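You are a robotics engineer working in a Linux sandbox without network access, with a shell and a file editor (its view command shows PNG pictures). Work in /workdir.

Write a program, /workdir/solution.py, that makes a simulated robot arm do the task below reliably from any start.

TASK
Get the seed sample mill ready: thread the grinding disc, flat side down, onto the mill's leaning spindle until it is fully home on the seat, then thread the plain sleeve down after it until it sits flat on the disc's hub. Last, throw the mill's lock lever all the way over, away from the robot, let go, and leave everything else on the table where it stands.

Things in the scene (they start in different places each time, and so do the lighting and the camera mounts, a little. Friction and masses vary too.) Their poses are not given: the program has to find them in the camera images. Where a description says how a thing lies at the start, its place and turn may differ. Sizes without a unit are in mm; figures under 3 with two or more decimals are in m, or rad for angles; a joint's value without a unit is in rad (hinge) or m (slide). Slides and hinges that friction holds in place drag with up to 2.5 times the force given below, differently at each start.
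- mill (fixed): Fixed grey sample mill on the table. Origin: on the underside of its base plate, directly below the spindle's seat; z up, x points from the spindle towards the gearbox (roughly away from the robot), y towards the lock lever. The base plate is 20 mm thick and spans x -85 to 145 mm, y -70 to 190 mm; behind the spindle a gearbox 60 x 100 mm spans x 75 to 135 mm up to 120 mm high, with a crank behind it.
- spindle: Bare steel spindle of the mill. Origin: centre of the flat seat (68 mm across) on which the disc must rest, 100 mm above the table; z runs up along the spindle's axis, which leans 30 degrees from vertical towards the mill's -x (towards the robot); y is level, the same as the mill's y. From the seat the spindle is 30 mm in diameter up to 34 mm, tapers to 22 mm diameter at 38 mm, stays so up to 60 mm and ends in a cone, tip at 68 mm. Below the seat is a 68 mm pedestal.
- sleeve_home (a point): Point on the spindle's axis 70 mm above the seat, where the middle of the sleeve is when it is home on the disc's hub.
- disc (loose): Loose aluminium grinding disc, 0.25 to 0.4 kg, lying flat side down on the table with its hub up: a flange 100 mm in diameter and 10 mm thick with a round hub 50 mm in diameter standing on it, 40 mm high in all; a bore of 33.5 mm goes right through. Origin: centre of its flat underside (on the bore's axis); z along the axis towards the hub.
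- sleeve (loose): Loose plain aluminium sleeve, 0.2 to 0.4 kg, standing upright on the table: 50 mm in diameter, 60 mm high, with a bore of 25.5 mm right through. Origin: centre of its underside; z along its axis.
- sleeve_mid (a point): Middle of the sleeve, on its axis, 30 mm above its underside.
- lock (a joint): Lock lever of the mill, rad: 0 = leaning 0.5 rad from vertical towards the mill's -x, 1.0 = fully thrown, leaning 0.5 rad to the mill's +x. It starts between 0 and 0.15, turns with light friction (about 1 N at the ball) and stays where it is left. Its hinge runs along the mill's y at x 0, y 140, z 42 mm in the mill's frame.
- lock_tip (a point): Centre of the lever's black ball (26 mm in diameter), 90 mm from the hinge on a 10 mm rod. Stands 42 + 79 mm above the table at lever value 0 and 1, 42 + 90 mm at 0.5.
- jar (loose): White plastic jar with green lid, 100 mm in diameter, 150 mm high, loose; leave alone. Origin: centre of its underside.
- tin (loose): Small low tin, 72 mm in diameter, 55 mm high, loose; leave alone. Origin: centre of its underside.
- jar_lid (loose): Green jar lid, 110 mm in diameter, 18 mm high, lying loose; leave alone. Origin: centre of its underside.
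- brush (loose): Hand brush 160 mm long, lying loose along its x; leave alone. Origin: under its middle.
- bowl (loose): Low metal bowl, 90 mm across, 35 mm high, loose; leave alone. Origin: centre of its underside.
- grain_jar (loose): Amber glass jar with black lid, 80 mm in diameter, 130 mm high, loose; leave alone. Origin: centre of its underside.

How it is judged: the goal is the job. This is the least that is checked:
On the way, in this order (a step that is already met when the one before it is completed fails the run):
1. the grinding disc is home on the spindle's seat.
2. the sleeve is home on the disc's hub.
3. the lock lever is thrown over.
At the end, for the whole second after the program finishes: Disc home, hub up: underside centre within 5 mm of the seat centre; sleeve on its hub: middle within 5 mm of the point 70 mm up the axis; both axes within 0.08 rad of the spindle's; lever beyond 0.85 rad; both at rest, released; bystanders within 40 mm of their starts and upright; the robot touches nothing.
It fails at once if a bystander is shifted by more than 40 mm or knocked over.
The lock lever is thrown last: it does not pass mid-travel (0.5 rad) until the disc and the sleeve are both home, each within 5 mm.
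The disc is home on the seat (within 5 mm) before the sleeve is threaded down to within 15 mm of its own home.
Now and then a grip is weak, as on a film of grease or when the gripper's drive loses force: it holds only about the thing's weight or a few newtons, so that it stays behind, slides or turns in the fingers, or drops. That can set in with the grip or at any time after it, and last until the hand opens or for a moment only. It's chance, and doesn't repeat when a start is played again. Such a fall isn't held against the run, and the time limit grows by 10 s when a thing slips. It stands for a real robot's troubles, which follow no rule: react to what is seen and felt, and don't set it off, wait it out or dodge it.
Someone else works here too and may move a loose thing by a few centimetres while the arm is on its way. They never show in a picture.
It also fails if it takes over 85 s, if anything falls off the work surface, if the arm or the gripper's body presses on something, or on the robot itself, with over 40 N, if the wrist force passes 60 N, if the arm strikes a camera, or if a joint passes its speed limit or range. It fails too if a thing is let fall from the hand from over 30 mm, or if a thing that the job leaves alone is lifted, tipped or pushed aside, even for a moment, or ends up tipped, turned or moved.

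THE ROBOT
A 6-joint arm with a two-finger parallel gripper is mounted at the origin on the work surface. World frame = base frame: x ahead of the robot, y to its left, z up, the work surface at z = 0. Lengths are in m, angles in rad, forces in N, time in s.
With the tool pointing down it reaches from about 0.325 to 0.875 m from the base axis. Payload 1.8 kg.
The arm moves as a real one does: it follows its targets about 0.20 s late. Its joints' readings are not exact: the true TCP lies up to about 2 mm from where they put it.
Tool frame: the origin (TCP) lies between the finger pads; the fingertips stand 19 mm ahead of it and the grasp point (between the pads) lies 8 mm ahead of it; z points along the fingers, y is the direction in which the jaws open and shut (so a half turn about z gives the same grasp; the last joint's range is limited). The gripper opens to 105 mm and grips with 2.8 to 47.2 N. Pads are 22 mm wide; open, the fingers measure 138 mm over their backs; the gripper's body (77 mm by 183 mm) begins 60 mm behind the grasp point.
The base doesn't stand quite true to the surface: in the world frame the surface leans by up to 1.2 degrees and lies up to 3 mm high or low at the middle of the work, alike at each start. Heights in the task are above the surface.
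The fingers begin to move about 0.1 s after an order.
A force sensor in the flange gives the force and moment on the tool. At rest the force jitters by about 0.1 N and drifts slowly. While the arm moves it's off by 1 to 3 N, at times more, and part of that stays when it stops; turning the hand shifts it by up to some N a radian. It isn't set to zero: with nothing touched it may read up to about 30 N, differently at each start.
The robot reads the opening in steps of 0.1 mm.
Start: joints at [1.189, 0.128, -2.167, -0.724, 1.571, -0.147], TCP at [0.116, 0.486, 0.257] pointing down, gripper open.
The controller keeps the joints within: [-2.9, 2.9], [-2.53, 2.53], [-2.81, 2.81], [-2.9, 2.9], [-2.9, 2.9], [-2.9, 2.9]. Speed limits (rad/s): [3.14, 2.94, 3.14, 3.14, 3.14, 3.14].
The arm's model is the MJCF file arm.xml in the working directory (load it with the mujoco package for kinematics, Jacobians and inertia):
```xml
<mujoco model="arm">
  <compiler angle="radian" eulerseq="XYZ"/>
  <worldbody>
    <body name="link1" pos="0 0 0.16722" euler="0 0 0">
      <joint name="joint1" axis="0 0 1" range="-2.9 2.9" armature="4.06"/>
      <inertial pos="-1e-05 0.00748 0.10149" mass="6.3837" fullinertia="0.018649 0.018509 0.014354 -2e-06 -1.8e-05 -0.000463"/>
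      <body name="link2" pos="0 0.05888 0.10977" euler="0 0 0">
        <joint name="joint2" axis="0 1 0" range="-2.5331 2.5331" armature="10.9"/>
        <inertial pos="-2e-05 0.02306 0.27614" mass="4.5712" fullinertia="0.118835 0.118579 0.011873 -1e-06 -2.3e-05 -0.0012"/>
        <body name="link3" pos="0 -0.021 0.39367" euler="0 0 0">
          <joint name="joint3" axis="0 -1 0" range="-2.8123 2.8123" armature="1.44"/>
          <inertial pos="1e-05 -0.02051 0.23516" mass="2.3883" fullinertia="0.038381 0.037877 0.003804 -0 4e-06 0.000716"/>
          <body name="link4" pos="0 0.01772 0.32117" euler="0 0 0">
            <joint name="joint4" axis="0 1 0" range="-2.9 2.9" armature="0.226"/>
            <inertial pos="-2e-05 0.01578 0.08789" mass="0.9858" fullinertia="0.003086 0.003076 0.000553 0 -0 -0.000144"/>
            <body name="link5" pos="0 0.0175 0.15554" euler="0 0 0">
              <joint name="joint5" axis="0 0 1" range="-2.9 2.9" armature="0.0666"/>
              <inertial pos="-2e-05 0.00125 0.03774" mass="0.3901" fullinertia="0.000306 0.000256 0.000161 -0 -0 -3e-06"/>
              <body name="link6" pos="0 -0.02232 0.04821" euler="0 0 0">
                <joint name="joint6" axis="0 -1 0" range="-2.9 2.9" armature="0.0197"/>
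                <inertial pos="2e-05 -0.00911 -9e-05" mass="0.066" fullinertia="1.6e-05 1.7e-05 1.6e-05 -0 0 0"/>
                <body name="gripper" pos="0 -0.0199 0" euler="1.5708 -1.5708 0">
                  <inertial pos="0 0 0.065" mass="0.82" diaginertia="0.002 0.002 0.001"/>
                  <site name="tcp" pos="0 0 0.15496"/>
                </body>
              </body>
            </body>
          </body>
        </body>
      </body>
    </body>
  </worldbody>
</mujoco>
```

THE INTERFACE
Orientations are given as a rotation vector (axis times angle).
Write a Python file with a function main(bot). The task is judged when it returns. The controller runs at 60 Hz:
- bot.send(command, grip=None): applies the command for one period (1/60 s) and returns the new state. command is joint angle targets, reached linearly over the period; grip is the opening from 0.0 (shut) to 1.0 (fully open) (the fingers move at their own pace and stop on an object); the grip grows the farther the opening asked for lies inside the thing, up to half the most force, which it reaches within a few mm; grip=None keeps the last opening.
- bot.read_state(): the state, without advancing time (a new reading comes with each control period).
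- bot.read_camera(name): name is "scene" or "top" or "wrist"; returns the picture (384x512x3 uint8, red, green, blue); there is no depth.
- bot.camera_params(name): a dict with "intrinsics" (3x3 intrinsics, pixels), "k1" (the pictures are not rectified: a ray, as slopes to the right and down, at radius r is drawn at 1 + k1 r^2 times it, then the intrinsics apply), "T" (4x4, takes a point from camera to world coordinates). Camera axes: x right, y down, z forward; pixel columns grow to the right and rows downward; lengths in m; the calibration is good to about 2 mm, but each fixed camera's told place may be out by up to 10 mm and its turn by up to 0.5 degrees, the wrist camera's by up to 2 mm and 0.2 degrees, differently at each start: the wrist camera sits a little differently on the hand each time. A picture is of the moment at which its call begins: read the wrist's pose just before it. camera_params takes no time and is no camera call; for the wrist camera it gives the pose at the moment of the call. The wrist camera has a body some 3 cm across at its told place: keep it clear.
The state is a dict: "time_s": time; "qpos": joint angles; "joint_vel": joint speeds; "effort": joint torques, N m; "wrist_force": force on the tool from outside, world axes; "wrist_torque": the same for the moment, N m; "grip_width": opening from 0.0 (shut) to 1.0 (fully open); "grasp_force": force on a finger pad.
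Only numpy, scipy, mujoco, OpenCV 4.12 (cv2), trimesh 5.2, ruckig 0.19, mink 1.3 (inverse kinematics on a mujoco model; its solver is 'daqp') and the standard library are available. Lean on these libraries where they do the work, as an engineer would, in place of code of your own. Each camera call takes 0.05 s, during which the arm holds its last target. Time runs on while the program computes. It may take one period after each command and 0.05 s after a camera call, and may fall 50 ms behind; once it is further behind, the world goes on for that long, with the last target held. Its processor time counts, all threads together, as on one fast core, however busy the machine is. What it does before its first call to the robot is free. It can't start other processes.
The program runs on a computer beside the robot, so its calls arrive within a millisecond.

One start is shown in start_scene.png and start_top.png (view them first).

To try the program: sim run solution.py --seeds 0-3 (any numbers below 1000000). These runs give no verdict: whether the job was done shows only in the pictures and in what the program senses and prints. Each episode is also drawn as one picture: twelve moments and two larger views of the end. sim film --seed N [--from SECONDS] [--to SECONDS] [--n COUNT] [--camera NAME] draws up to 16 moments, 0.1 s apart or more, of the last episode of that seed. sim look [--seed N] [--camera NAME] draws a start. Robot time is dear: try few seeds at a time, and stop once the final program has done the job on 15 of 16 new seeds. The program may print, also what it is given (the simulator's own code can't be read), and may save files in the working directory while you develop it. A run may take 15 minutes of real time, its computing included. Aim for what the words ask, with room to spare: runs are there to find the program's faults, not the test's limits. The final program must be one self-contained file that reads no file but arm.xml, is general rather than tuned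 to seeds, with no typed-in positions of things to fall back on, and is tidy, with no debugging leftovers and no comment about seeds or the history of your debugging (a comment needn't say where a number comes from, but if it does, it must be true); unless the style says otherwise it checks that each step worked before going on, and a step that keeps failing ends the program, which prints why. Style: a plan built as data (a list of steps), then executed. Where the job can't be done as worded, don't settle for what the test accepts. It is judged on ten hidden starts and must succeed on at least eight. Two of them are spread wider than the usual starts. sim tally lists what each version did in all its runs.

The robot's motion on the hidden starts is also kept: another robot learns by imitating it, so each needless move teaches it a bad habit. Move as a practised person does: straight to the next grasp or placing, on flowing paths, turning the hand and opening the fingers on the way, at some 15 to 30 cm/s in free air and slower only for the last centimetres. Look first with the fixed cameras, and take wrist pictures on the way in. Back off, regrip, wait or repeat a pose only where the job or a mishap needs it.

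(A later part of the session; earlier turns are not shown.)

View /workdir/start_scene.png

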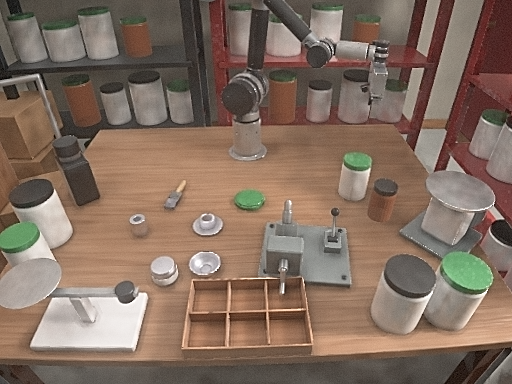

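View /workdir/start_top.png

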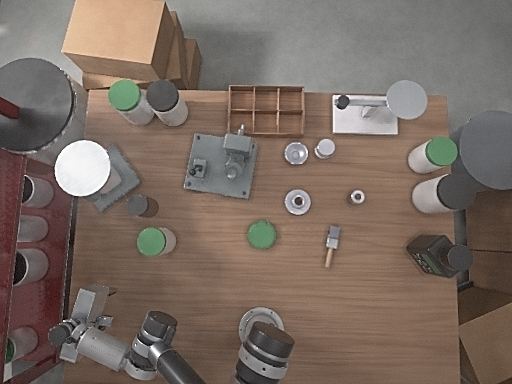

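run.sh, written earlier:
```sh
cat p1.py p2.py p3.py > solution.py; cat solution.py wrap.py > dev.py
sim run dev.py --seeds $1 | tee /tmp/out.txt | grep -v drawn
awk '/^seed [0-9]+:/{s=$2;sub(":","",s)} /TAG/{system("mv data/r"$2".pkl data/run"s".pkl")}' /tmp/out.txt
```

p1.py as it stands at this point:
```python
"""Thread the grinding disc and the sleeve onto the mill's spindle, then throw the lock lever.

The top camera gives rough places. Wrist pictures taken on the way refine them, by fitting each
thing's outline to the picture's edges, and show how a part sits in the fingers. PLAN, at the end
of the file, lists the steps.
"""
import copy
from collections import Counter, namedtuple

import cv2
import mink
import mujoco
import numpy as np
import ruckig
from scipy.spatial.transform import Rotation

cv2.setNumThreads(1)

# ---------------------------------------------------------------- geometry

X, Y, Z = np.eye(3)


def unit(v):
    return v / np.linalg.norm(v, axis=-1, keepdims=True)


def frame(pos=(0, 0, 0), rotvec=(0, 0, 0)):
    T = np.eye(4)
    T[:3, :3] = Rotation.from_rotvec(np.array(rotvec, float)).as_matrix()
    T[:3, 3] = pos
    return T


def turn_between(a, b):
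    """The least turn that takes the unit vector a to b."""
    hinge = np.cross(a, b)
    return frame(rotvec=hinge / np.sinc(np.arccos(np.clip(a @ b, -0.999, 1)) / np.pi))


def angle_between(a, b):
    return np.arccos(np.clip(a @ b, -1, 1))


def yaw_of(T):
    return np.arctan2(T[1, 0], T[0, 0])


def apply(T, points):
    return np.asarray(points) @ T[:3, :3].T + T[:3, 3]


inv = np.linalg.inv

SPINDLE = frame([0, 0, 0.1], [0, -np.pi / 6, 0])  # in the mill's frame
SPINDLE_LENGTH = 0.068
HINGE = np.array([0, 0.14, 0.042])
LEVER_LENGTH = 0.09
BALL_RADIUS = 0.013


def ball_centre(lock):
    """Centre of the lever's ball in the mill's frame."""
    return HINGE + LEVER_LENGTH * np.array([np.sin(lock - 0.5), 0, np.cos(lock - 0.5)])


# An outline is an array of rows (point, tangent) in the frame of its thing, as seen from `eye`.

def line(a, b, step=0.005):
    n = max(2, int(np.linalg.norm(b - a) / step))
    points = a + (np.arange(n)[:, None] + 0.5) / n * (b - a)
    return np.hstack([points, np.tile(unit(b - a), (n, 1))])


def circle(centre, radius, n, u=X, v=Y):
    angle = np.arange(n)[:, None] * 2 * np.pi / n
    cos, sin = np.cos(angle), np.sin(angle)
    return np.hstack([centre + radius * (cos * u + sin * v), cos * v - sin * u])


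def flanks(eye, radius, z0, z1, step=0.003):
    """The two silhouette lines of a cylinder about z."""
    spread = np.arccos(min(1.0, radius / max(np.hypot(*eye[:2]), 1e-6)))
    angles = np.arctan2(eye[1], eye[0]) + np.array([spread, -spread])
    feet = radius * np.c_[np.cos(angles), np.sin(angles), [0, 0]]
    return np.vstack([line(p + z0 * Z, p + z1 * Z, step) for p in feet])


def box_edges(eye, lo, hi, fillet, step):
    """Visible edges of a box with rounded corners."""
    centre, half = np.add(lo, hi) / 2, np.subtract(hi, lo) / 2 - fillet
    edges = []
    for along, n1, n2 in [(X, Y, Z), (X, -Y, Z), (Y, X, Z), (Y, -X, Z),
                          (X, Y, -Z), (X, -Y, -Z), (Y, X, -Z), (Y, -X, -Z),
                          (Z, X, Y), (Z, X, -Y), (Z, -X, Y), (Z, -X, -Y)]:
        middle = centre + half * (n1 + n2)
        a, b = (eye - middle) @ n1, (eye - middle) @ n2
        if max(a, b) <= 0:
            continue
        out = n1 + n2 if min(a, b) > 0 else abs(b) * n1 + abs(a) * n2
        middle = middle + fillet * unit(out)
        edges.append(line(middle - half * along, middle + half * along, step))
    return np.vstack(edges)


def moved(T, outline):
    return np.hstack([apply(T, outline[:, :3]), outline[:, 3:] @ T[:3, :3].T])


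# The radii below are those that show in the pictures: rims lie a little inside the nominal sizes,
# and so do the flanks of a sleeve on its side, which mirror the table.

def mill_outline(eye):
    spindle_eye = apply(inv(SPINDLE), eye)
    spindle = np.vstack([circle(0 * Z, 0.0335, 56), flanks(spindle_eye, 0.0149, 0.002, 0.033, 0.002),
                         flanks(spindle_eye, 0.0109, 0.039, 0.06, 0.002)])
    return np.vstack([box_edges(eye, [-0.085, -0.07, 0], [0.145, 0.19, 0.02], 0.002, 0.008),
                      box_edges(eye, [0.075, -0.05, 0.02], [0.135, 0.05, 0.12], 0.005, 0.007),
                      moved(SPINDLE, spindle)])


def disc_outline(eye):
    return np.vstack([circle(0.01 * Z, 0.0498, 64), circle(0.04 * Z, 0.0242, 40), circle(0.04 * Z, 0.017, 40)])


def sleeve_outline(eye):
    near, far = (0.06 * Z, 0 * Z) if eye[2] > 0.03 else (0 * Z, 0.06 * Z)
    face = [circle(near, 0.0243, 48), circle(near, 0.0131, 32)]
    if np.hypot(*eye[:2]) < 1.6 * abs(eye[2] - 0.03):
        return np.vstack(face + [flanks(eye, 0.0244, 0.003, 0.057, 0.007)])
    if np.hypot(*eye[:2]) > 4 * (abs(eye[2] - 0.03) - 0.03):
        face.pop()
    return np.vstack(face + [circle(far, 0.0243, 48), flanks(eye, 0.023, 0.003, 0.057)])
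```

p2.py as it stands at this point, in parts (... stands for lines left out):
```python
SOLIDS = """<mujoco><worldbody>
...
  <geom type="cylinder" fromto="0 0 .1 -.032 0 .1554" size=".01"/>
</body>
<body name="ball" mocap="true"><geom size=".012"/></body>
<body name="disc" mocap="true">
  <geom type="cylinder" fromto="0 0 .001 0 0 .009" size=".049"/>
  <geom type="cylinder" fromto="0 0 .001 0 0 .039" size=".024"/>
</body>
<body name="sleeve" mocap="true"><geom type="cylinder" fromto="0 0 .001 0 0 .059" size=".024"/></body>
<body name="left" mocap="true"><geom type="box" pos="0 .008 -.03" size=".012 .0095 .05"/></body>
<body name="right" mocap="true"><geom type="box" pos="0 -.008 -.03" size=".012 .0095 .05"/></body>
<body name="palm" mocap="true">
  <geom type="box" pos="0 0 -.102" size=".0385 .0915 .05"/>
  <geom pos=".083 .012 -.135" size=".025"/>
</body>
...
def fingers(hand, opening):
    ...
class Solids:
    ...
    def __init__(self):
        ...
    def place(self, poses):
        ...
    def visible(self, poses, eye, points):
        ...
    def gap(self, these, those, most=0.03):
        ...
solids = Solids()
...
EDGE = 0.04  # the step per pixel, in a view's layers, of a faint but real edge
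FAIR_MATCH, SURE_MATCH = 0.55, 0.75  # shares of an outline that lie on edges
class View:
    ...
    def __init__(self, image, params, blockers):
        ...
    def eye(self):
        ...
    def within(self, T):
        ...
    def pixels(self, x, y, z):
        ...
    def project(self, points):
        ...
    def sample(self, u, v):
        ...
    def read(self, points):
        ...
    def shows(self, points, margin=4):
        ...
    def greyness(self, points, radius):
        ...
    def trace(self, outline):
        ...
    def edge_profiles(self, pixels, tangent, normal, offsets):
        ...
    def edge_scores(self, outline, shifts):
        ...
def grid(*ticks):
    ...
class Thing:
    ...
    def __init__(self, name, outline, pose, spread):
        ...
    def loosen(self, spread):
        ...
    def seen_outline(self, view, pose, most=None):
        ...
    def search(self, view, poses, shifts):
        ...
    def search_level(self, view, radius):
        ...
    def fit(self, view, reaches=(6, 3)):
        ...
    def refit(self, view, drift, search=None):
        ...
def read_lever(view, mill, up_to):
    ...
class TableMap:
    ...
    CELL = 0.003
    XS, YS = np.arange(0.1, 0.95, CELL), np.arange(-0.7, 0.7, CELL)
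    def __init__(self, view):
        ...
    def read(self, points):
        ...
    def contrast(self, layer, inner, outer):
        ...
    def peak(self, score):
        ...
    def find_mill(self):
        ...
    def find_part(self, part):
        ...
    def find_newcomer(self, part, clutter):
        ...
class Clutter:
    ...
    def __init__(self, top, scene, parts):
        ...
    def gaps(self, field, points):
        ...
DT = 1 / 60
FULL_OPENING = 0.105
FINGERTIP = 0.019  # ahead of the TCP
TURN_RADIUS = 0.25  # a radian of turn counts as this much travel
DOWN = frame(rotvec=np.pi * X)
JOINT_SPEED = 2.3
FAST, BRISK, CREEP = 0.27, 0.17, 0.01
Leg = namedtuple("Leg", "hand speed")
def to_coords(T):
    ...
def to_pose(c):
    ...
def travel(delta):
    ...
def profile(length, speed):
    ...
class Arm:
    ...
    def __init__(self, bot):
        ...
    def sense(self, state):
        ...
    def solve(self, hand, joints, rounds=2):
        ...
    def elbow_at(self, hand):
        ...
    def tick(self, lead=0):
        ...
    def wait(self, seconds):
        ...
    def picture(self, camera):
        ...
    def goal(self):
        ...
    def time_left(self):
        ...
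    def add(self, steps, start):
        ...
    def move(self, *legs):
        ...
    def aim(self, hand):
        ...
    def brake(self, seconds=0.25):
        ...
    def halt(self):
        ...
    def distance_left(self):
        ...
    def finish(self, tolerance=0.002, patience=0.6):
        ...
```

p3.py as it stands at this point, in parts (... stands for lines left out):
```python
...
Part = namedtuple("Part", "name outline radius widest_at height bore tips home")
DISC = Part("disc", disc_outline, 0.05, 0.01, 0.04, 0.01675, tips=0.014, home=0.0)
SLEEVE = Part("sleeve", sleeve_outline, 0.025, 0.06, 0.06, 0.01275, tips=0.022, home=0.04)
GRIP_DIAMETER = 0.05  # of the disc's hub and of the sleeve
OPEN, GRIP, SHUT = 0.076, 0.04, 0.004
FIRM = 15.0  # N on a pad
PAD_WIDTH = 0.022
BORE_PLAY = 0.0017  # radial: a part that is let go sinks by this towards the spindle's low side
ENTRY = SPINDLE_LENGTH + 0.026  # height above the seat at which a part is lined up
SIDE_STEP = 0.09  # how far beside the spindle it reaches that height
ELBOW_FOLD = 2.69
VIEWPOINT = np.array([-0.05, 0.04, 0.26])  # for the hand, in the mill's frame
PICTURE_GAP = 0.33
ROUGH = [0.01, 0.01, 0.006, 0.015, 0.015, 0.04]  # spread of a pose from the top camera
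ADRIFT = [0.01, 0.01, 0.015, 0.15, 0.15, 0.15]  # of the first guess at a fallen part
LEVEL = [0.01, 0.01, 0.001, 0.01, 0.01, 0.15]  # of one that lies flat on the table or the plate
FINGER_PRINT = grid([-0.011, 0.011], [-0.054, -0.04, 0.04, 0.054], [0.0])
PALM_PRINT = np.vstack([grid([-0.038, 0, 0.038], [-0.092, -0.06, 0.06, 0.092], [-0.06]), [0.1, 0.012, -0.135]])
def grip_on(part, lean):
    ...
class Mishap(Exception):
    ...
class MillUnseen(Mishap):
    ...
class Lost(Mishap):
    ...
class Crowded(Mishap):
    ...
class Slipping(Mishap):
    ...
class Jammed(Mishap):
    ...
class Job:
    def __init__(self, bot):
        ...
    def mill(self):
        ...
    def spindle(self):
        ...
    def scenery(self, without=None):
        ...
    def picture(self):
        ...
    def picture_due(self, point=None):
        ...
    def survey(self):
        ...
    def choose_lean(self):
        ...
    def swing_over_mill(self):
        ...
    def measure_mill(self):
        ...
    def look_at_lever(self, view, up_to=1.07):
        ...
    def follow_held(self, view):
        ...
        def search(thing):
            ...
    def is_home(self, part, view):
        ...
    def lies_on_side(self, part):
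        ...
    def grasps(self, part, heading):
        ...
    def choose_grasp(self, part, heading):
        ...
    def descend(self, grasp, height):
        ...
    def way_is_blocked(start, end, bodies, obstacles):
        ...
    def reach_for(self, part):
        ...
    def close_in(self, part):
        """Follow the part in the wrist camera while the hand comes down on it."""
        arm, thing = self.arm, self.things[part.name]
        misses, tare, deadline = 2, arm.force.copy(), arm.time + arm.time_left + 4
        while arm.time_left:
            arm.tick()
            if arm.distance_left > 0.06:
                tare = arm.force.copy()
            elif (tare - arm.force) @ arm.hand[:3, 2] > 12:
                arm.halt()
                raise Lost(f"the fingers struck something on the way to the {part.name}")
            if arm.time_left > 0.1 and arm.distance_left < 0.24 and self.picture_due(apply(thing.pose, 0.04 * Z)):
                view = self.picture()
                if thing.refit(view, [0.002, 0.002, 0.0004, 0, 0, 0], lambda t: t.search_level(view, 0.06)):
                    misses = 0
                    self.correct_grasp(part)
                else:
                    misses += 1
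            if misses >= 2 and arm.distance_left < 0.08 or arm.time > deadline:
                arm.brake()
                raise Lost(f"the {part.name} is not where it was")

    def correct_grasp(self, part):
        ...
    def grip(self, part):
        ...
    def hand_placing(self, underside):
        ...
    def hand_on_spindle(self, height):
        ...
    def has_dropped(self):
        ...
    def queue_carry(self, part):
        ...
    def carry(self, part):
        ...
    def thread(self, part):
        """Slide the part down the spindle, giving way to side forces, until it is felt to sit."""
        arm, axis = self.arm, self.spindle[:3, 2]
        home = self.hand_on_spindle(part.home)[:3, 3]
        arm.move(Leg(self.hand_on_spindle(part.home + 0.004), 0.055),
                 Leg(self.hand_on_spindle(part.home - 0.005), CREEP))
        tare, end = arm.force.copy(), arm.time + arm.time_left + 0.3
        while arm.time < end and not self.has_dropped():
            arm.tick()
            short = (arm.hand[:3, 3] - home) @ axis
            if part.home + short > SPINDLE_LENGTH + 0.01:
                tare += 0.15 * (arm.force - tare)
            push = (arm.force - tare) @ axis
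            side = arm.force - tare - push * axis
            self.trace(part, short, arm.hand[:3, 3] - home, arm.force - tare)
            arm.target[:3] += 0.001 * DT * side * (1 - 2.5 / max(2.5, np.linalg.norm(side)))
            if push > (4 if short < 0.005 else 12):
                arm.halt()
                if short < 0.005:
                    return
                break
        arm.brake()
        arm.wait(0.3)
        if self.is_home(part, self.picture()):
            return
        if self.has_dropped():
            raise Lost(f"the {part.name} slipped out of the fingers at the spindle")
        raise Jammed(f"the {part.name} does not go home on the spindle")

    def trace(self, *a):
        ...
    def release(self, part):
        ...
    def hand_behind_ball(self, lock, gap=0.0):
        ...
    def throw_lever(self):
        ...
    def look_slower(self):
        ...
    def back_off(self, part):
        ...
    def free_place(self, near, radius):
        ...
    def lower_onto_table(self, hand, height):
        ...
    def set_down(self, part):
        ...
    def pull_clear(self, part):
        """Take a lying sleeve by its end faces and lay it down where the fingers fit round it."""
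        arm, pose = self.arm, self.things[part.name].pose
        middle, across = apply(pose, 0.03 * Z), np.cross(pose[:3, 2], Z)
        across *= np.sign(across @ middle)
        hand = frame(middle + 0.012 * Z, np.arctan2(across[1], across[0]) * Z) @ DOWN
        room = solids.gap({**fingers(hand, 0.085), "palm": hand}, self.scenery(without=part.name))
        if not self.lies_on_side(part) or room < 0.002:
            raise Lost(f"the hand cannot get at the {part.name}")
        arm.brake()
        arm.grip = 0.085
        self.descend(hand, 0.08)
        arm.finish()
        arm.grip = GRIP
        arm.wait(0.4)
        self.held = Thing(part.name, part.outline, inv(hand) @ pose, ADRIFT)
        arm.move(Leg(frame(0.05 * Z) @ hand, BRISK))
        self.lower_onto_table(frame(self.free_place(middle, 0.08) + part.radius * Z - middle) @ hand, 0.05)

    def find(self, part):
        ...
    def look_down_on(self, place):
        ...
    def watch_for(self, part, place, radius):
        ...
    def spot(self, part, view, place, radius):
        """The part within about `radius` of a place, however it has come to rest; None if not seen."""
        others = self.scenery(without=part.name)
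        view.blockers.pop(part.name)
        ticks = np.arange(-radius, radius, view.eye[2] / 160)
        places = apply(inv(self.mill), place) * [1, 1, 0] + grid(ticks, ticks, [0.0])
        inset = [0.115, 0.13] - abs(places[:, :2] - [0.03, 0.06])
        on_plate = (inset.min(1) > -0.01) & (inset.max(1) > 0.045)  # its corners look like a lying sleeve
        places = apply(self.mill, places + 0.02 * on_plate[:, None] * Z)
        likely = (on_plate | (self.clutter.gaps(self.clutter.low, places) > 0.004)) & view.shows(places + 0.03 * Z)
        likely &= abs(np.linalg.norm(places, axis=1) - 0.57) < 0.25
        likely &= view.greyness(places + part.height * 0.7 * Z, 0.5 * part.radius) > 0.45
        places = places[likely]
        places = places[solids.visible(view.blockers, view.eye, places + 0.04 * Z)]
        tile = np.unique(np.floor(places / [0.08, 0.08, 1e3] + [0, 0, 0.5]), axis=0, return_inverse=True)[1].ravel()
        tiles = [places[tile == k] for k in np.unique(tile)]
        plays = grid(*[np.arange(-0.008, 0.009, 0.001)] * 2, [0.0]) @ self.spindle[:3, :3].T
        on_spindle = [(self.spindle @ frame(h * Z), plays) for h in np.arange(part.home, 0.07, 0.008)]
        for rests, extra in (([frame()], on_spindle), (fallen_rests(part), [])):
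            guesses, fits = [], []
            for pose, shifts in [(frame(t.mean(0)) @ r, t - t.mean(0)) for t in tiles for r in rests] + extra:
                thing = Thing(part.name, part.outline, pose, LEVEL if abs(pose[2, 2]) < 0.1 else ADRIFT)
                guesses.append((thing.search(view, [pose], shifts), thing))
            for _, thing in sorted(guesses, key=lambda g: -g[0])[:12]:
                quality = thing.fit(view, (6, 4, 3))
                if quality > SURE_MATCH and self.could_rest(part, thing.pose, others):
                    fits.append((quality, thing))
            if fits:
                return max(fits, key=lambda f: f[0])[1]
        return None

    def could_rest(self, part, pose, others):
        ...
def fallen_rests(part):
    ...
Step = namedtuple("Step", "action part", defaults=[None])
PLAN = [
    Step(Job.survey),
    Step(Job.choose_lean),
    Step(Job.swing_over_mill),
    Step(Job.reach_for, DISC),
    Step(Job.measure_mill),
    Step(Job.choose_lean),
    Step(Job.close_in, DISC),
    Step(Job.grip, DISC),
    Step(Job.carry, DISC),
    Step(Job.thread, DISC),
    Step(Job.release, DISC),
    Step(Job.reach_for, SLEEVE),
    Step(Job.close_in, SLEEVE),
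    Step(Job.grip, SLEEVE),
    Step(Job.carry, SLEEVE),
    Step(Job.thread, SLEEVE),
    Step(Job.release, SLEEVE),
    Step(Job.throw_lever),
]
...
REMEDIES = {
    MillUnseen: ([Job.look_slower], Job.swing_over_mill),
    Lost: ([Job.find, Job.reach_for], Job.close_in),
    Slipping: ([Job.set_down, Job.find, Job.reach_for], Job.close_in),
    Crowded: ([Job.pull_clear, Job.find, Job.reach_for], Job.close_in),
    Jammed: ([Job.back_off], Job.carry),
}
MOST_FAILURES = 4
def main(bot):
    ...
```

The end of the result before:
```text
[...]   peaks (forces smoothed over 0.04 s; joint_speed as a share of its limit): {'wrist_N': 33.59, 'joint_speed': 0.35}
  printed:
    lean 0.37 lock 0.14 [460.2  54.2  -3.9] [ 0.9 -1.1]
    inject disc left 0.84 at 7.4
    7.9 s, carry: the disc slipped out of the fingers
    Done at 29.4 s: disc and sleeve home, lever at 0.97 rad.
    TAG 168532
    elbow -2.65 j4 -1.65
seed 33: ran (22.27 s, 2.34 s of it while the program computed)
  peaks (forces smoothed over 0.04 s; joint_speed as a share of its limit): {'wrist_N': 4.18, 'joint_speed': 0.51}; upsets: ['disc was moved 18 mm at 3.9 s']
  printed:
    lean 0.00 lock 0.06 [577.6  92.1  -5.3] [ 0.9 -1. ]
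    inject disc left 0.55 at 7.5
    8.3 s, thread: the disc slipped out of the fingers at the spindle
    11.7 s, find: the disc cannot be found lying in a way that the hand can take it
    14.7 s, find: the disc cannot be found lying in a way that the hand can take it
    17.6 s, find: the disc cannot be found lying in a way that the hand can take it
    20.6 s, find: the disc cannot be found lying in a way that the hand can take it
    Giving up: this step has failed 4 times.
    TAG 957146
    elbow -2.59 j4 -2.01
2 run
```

```bash
cd /workdir; python ana.py 23 fp 16.5 23; cp /tmp/o.png /tmp/o2.png; python ana.py 33 fp 7.5 12; python ana.py 32 f 1 4
```

View /tmp/o2.png

View /tmp/o.png

```text
28 16.73 sleeve 0.35 [11.5 -0.5 32.8] [-1.1  1.1] 
28 16.73 mill 0.58 [565.9 116.1 141.0] [ 1.0 -0.6] -0.4
29 17.18 sleeve 1.00 [606.0  44.5  41.5] [ 0.1 57.3] 
30 17.45 sleeve 0.82 [553.8  45.8  42.5] [ 2.2 57.2] 
31 17.52 sleeve 0.93 [587.8 -10.4  20.2] [53.9 19.3] 
32 17.81 sleeve 0.82 [587.9 -10.4  19.8] [53.9 19.3] 
33 17.88 sleeve 0.89 [612.4 -14.7  20.9] [ 0.2 57.3] 
34 18.15 sleeve 0.88 [612.3 -14.6  21.0] [ 0.3 57.3] 
35 18.50 sleeve 0.82 [614.3 -14.4  21.0] [ 0.2 57.3] 
36 18.85 sleeve 0.85 [614.4 -14.5  21.0] [ 0.2 57.3] 
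37 19.20 sleeve 0.80 [613.3 -15.4  21.0] [ 0.3 57.3] 
38 19.55 sleeve 0.69 [612.7 -17.1  20.9] [ 0.3 57.3] 
39 19.90 sleeve 0.69 [615.1 -20.2  20.8] [ 0.3 57.3] 
40 20.25 sleeve 0.65 [663.4 -19.6  21.0] [ 0.3 57.3] 
41 20.60 sleeve 0.67 [662.4 -20.4  20.6] [ 0.3 57.3] 
42 20.95 sleeve 0.62 [625.4 -21.5  20.6] [ 0.3 57.3] 
43 21.30 sleeve 0.65 [626.2 -20.7  20.4] [ 0.3 57.3] 
44 21.65 sleeve 0.67 [603.3 -23.3  20.6] [ 0.3 57.3] 
45 22.00 sleeve 0.63 [603.1 -23.9  20.5] [ 0.3 57.3] 
46 22.35 sleeve 0.43 [603.1 -24.2  20.5] [ 0.3 57.3] 
47 22.70 sleeve 0.55 [572.9 -19.7  20.6] [ 0.3 57.3] 
15 7.62 mill 0.71 [555.4  91.2 139.6] [ 0.9 -0.9] 1.0
15 7.62 disc 0.91 [-0.1  0.3 31.7] [-0.1 -0.2] 
16 8.32 disc 0.23 [577.9  92.7  95.2] [-27.9  -1.1] 
17 9.18 disc 0.37 [587.0  83.2 100.3] [-30.3   2.5] 
18 10.22 disc 0.47 [538.4 233.5  46.6] [18.9 23.1] 
20 11.69 disc 0.39 [576.8  94.5  95.3] [-27.8  -1.2] 
21 11.86 disc 0.37 [538.6  74.1  53.7] [ 16.5 -23.9] 
2 2.45 mill 0.70 [437.0  54.1 139.8] [ 1.0 -0.9] -5.4
3 2.80 mill 0.68 [436.9  54.6 139.8] [ 0.8 -0.8] -5.2
4 3.15 mill 0.71 [437.5  53.7 139.8] [ 0.9 -1.1] -5.2
5 3.68 disc 0.76 [ 551.3 -199.1   -6.2] [ 0.9 -0.1]
```

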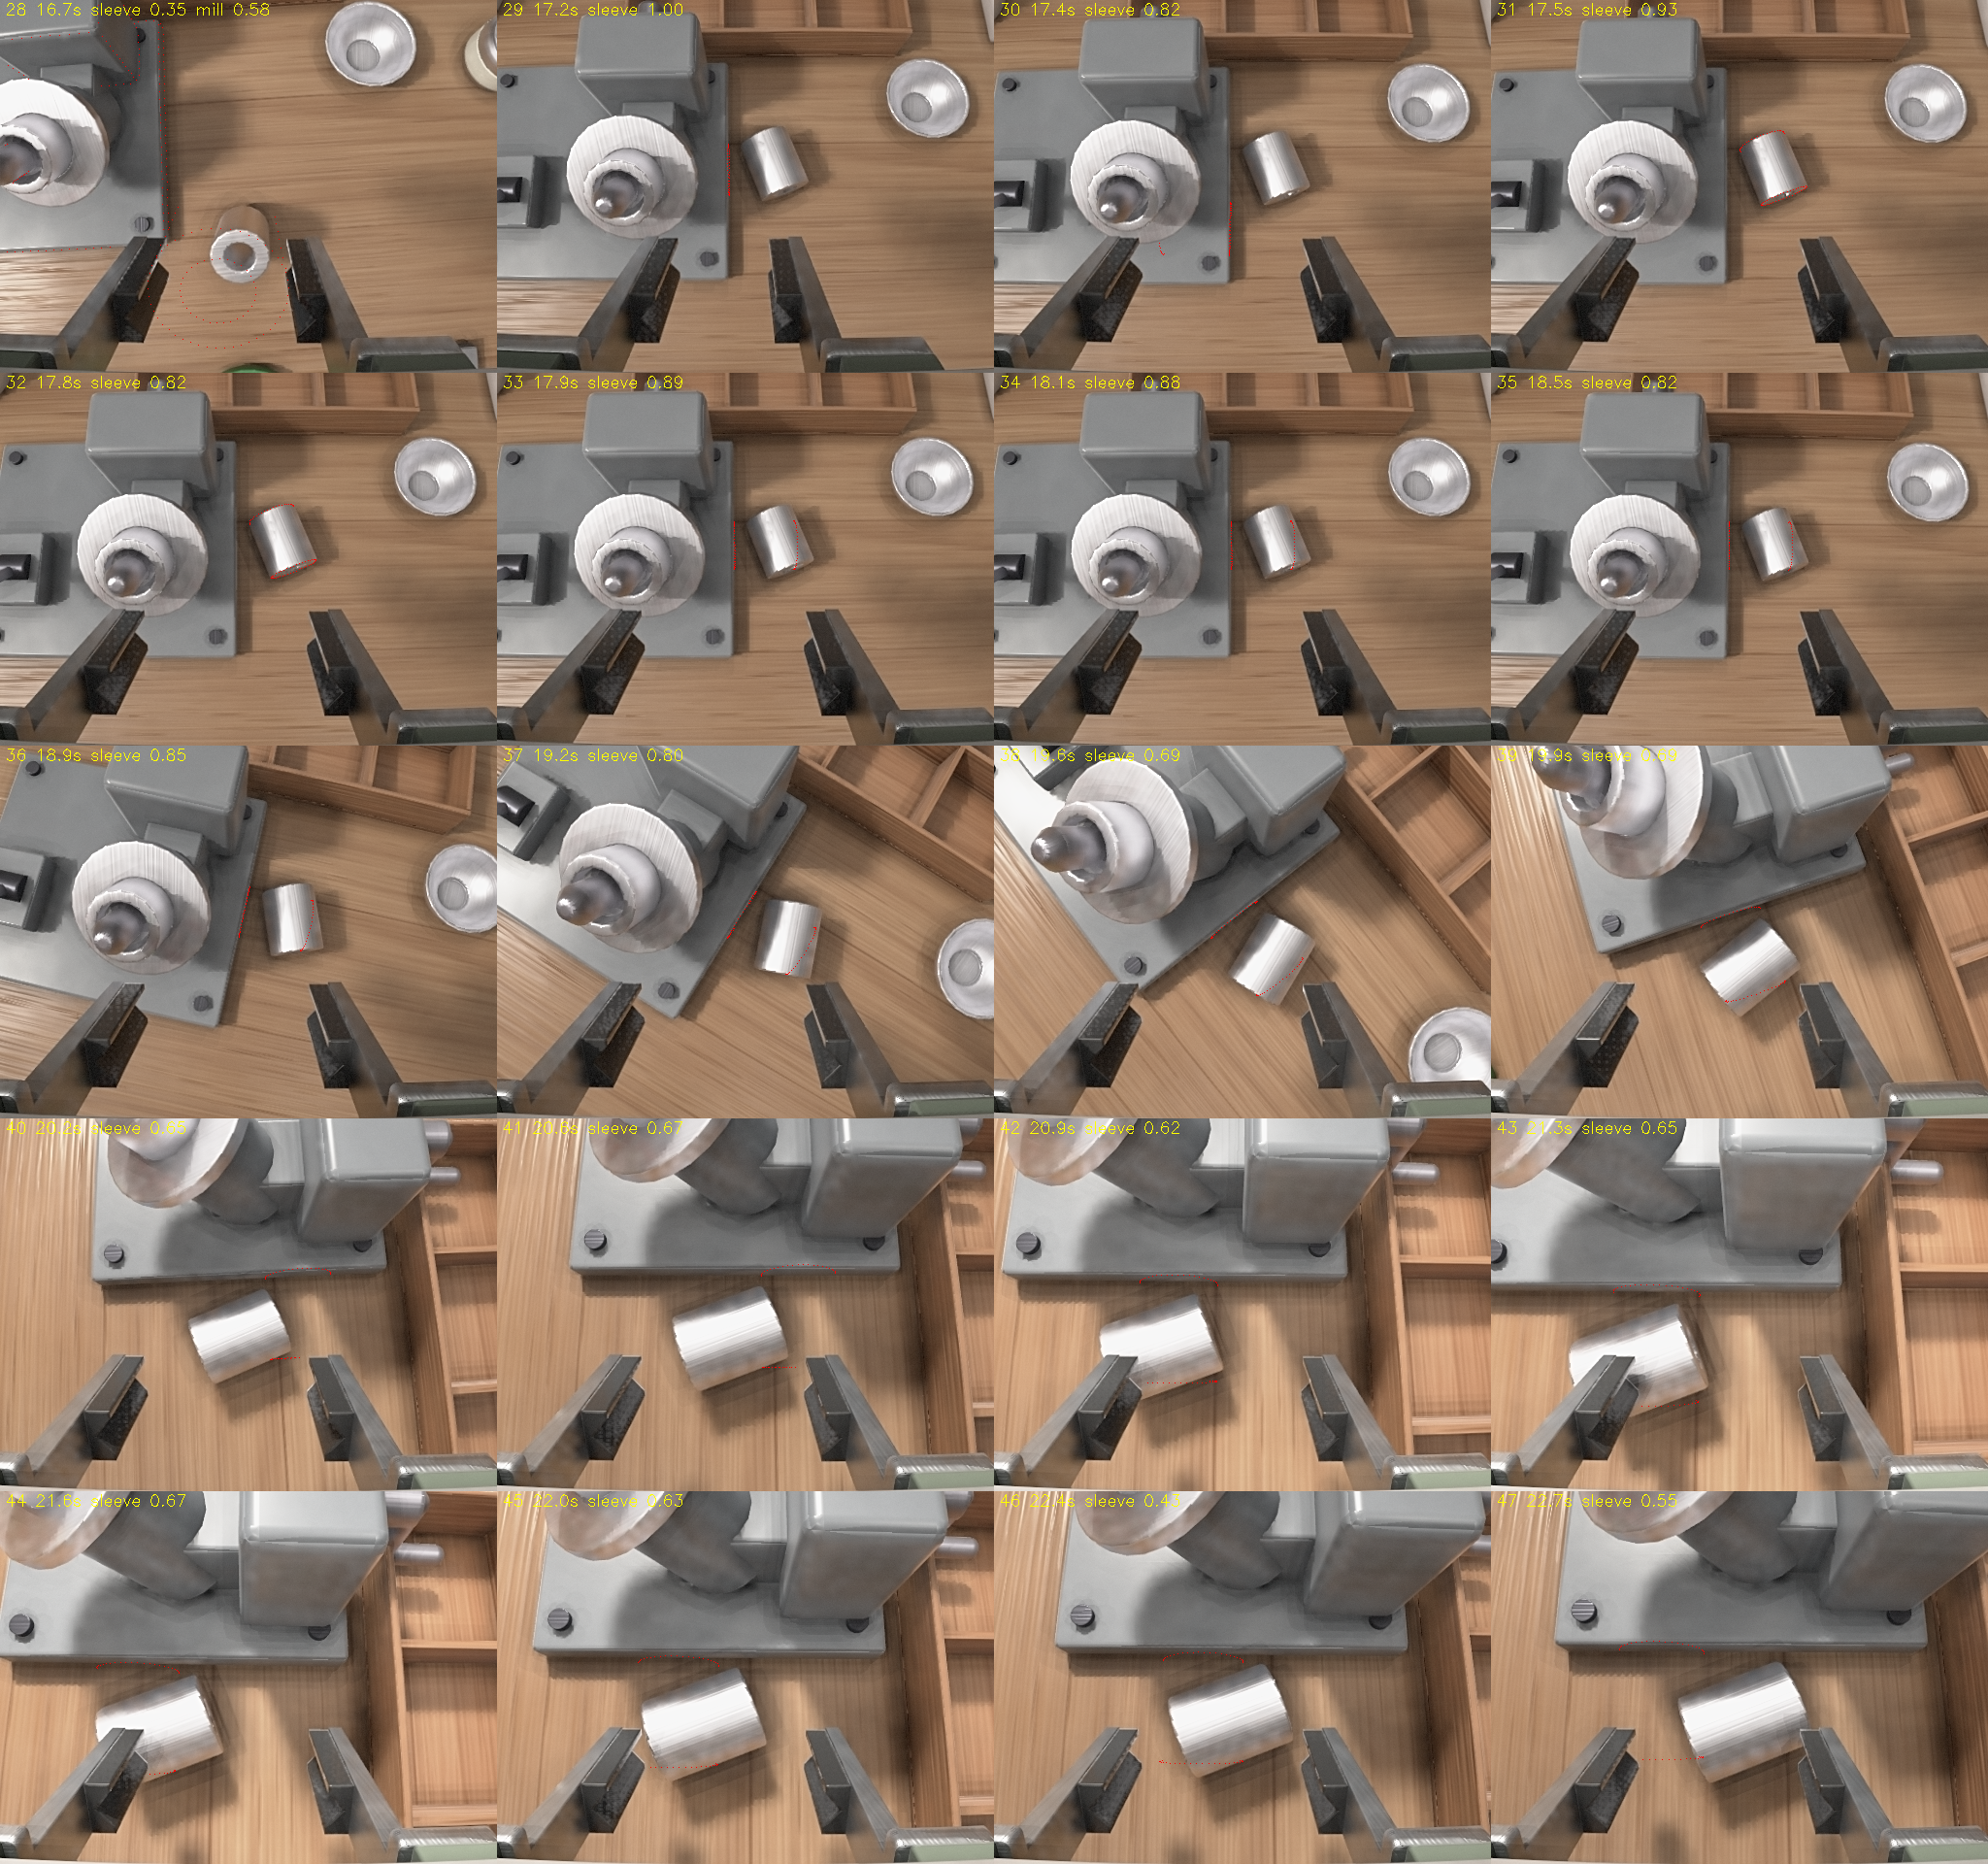

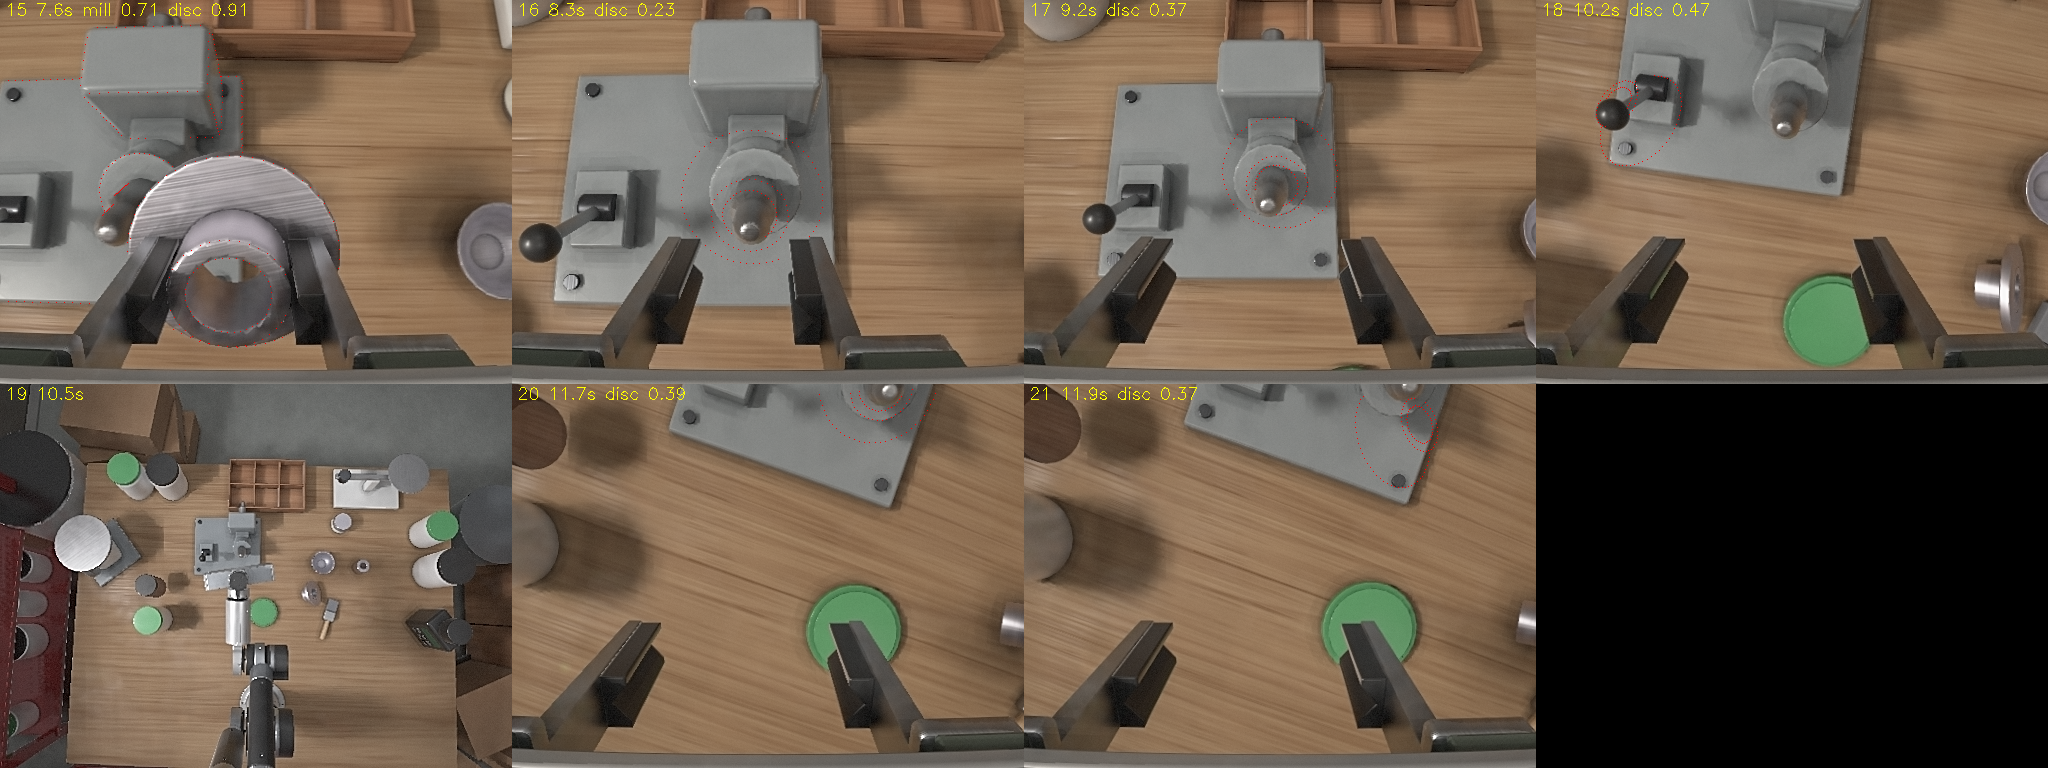

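```bash
cd /workdir; python - <<'E'
s=open('p1.py').read()
s=s.replace('flanks(eye, 0.023, 0.003','flanks(eye, 0.0235, 0.003')
open('p1.py','w').write(s)
s=open('p2.py').read()
s=s.replace('0 0 .059" size=".024"','0 0 .059" size=".0232"')
open('p2.py','w').write(s)
s=open('p3.py').read()
s=s.replace("if quality > SURE_MATCH and self.could_rest(part, thing.pose, others):","""if quality > SURE_MATCH and len(thing.seen_outline(view, thing.pose)) > 70 \\
                        and self.could_rest(part, thing.pose, others):""")
a=s.index("        across *= np.sign");b=s.index("        arm.brake()\n        arm.grip = 0.085")
s=s[:a]+'''        hands = [frame(middle, np.arctan2(a[1], a[0]) * Z) @ frame(rotvec=lean * Y) @ DOWN @ frame(-0.012 * Z)
                 for lean in (0, -0.25, 0.25, -0.5, 0.5) for a in (across, -across) if unit(a) @ unit(middle) > -0.5]
        others = self.scenery(without=part.name)
        hand = next((T for T in hands if solids.gap({**fingers(T, 0.085), "palm": T}, others) > 0.006), None)
        if hand is None or not self.lies_on_side(part):
            raise Lost(f"the hand cannot get at the {part.name}")
'''+s[b:]
open('p3.py','w').write(s)
E
bash run.sh 23 "('sleeve',1.15,56,.25),"; bash run.sh 34-35 "('disc',1.6,50.6,1.0),('disc','jam',[0,0,0],0),('sleeve',(1.2,1.8),50.5,1.0)"
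```

```text
seed 23: ran (60.93 s, 1.42 s of it while the program computed)
  peaks (forces smoothed over 0.04 s; joint_speed as a share of its limit): {'wrist_N': 24.99, 'joint_speed': 0.64}; upsets: ['disc was moved 27 mm at 3.7 s']
  printed:
    lean 0.00 lock 0.01 [588.2 117.   -4. ] [ 0.9 -0.6]
    inject sleeve left 1.15 at 16.5
    16.9 s, carry: the sleeve is slipping in the fingers
    18.9 s, reach_for: there is no room for the hand where the sleeve lies
    29.4 s, carry: the sleeve is slipping in the fingers
    32.5 s, carry: the sleeve is slipping in the fingers
    36.4 s, close_in: there is no room for the hand where the sleeve lies
    49.9 s, thread: the sleeve does not go home on the spindle
    52.2 s, thread: the sleeve does not go home on the spindle
    Done at 59.1 s: disc and sleeve home, lever at 1.00 rad.
    TAG 699204
    elbow -2.54 j4 -2.08
1 run
seed 34: ran (51.32 s, 1.08 s of it while the program computed)
  peaks (forces smoothed over 0.04 s; joint_speed as a share of its limit): {'wrist_N': 22.19, 'joint_speed': 0.7}
  printed:
    lean 0.00 lock 0.03 [544.2 131.5  -3.5] [ 1.  -0.7]
    inject disc left 1.60 at 6.8
    7.1 s, carry: the disc is slipping in the fingers
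    inject sleeve left 1.73 at 23.3
    23.7 s, carry: the sleeve is slipping in the fingers
    30.0 s, carry: the sleeve is slipping in the fingers
    35.4 s, carry: the sleeve is slipping in the fingers
    Done at 49.6 s: disc and sleeve home, lever at 0.99 rad.
    TAG 603965
    elbow -2.58 j4 -2.24
seed 35: ran (37.14 s, 0.46 s of it while the program computed)
  peaks (forces smoothed over 0.04 s; joint_speed as a share of its limit): {'wrist_N': 19.28, 'joint_speed': 0.44}; upsets: ['disc was moved 22 mm at 4.4 s']
  printed:
    lean 0.00 lock 0.02 [579.3  93.2  -5.8] [ 0.8 -0.8]
    inject disc left 1.60 at 8.3
    8.5 s, carry: the disc is slipping in the fingers
    inject sleeve left 1.66 at 21.5
    21.8 s, carry: the sleeve is slipping in the fingers
    Done at 35.5 s: disc and sleeve home, lever at 1.00 rad.
    TAG 029873
    elbow -2.54 j4 -2.14
2 run
```

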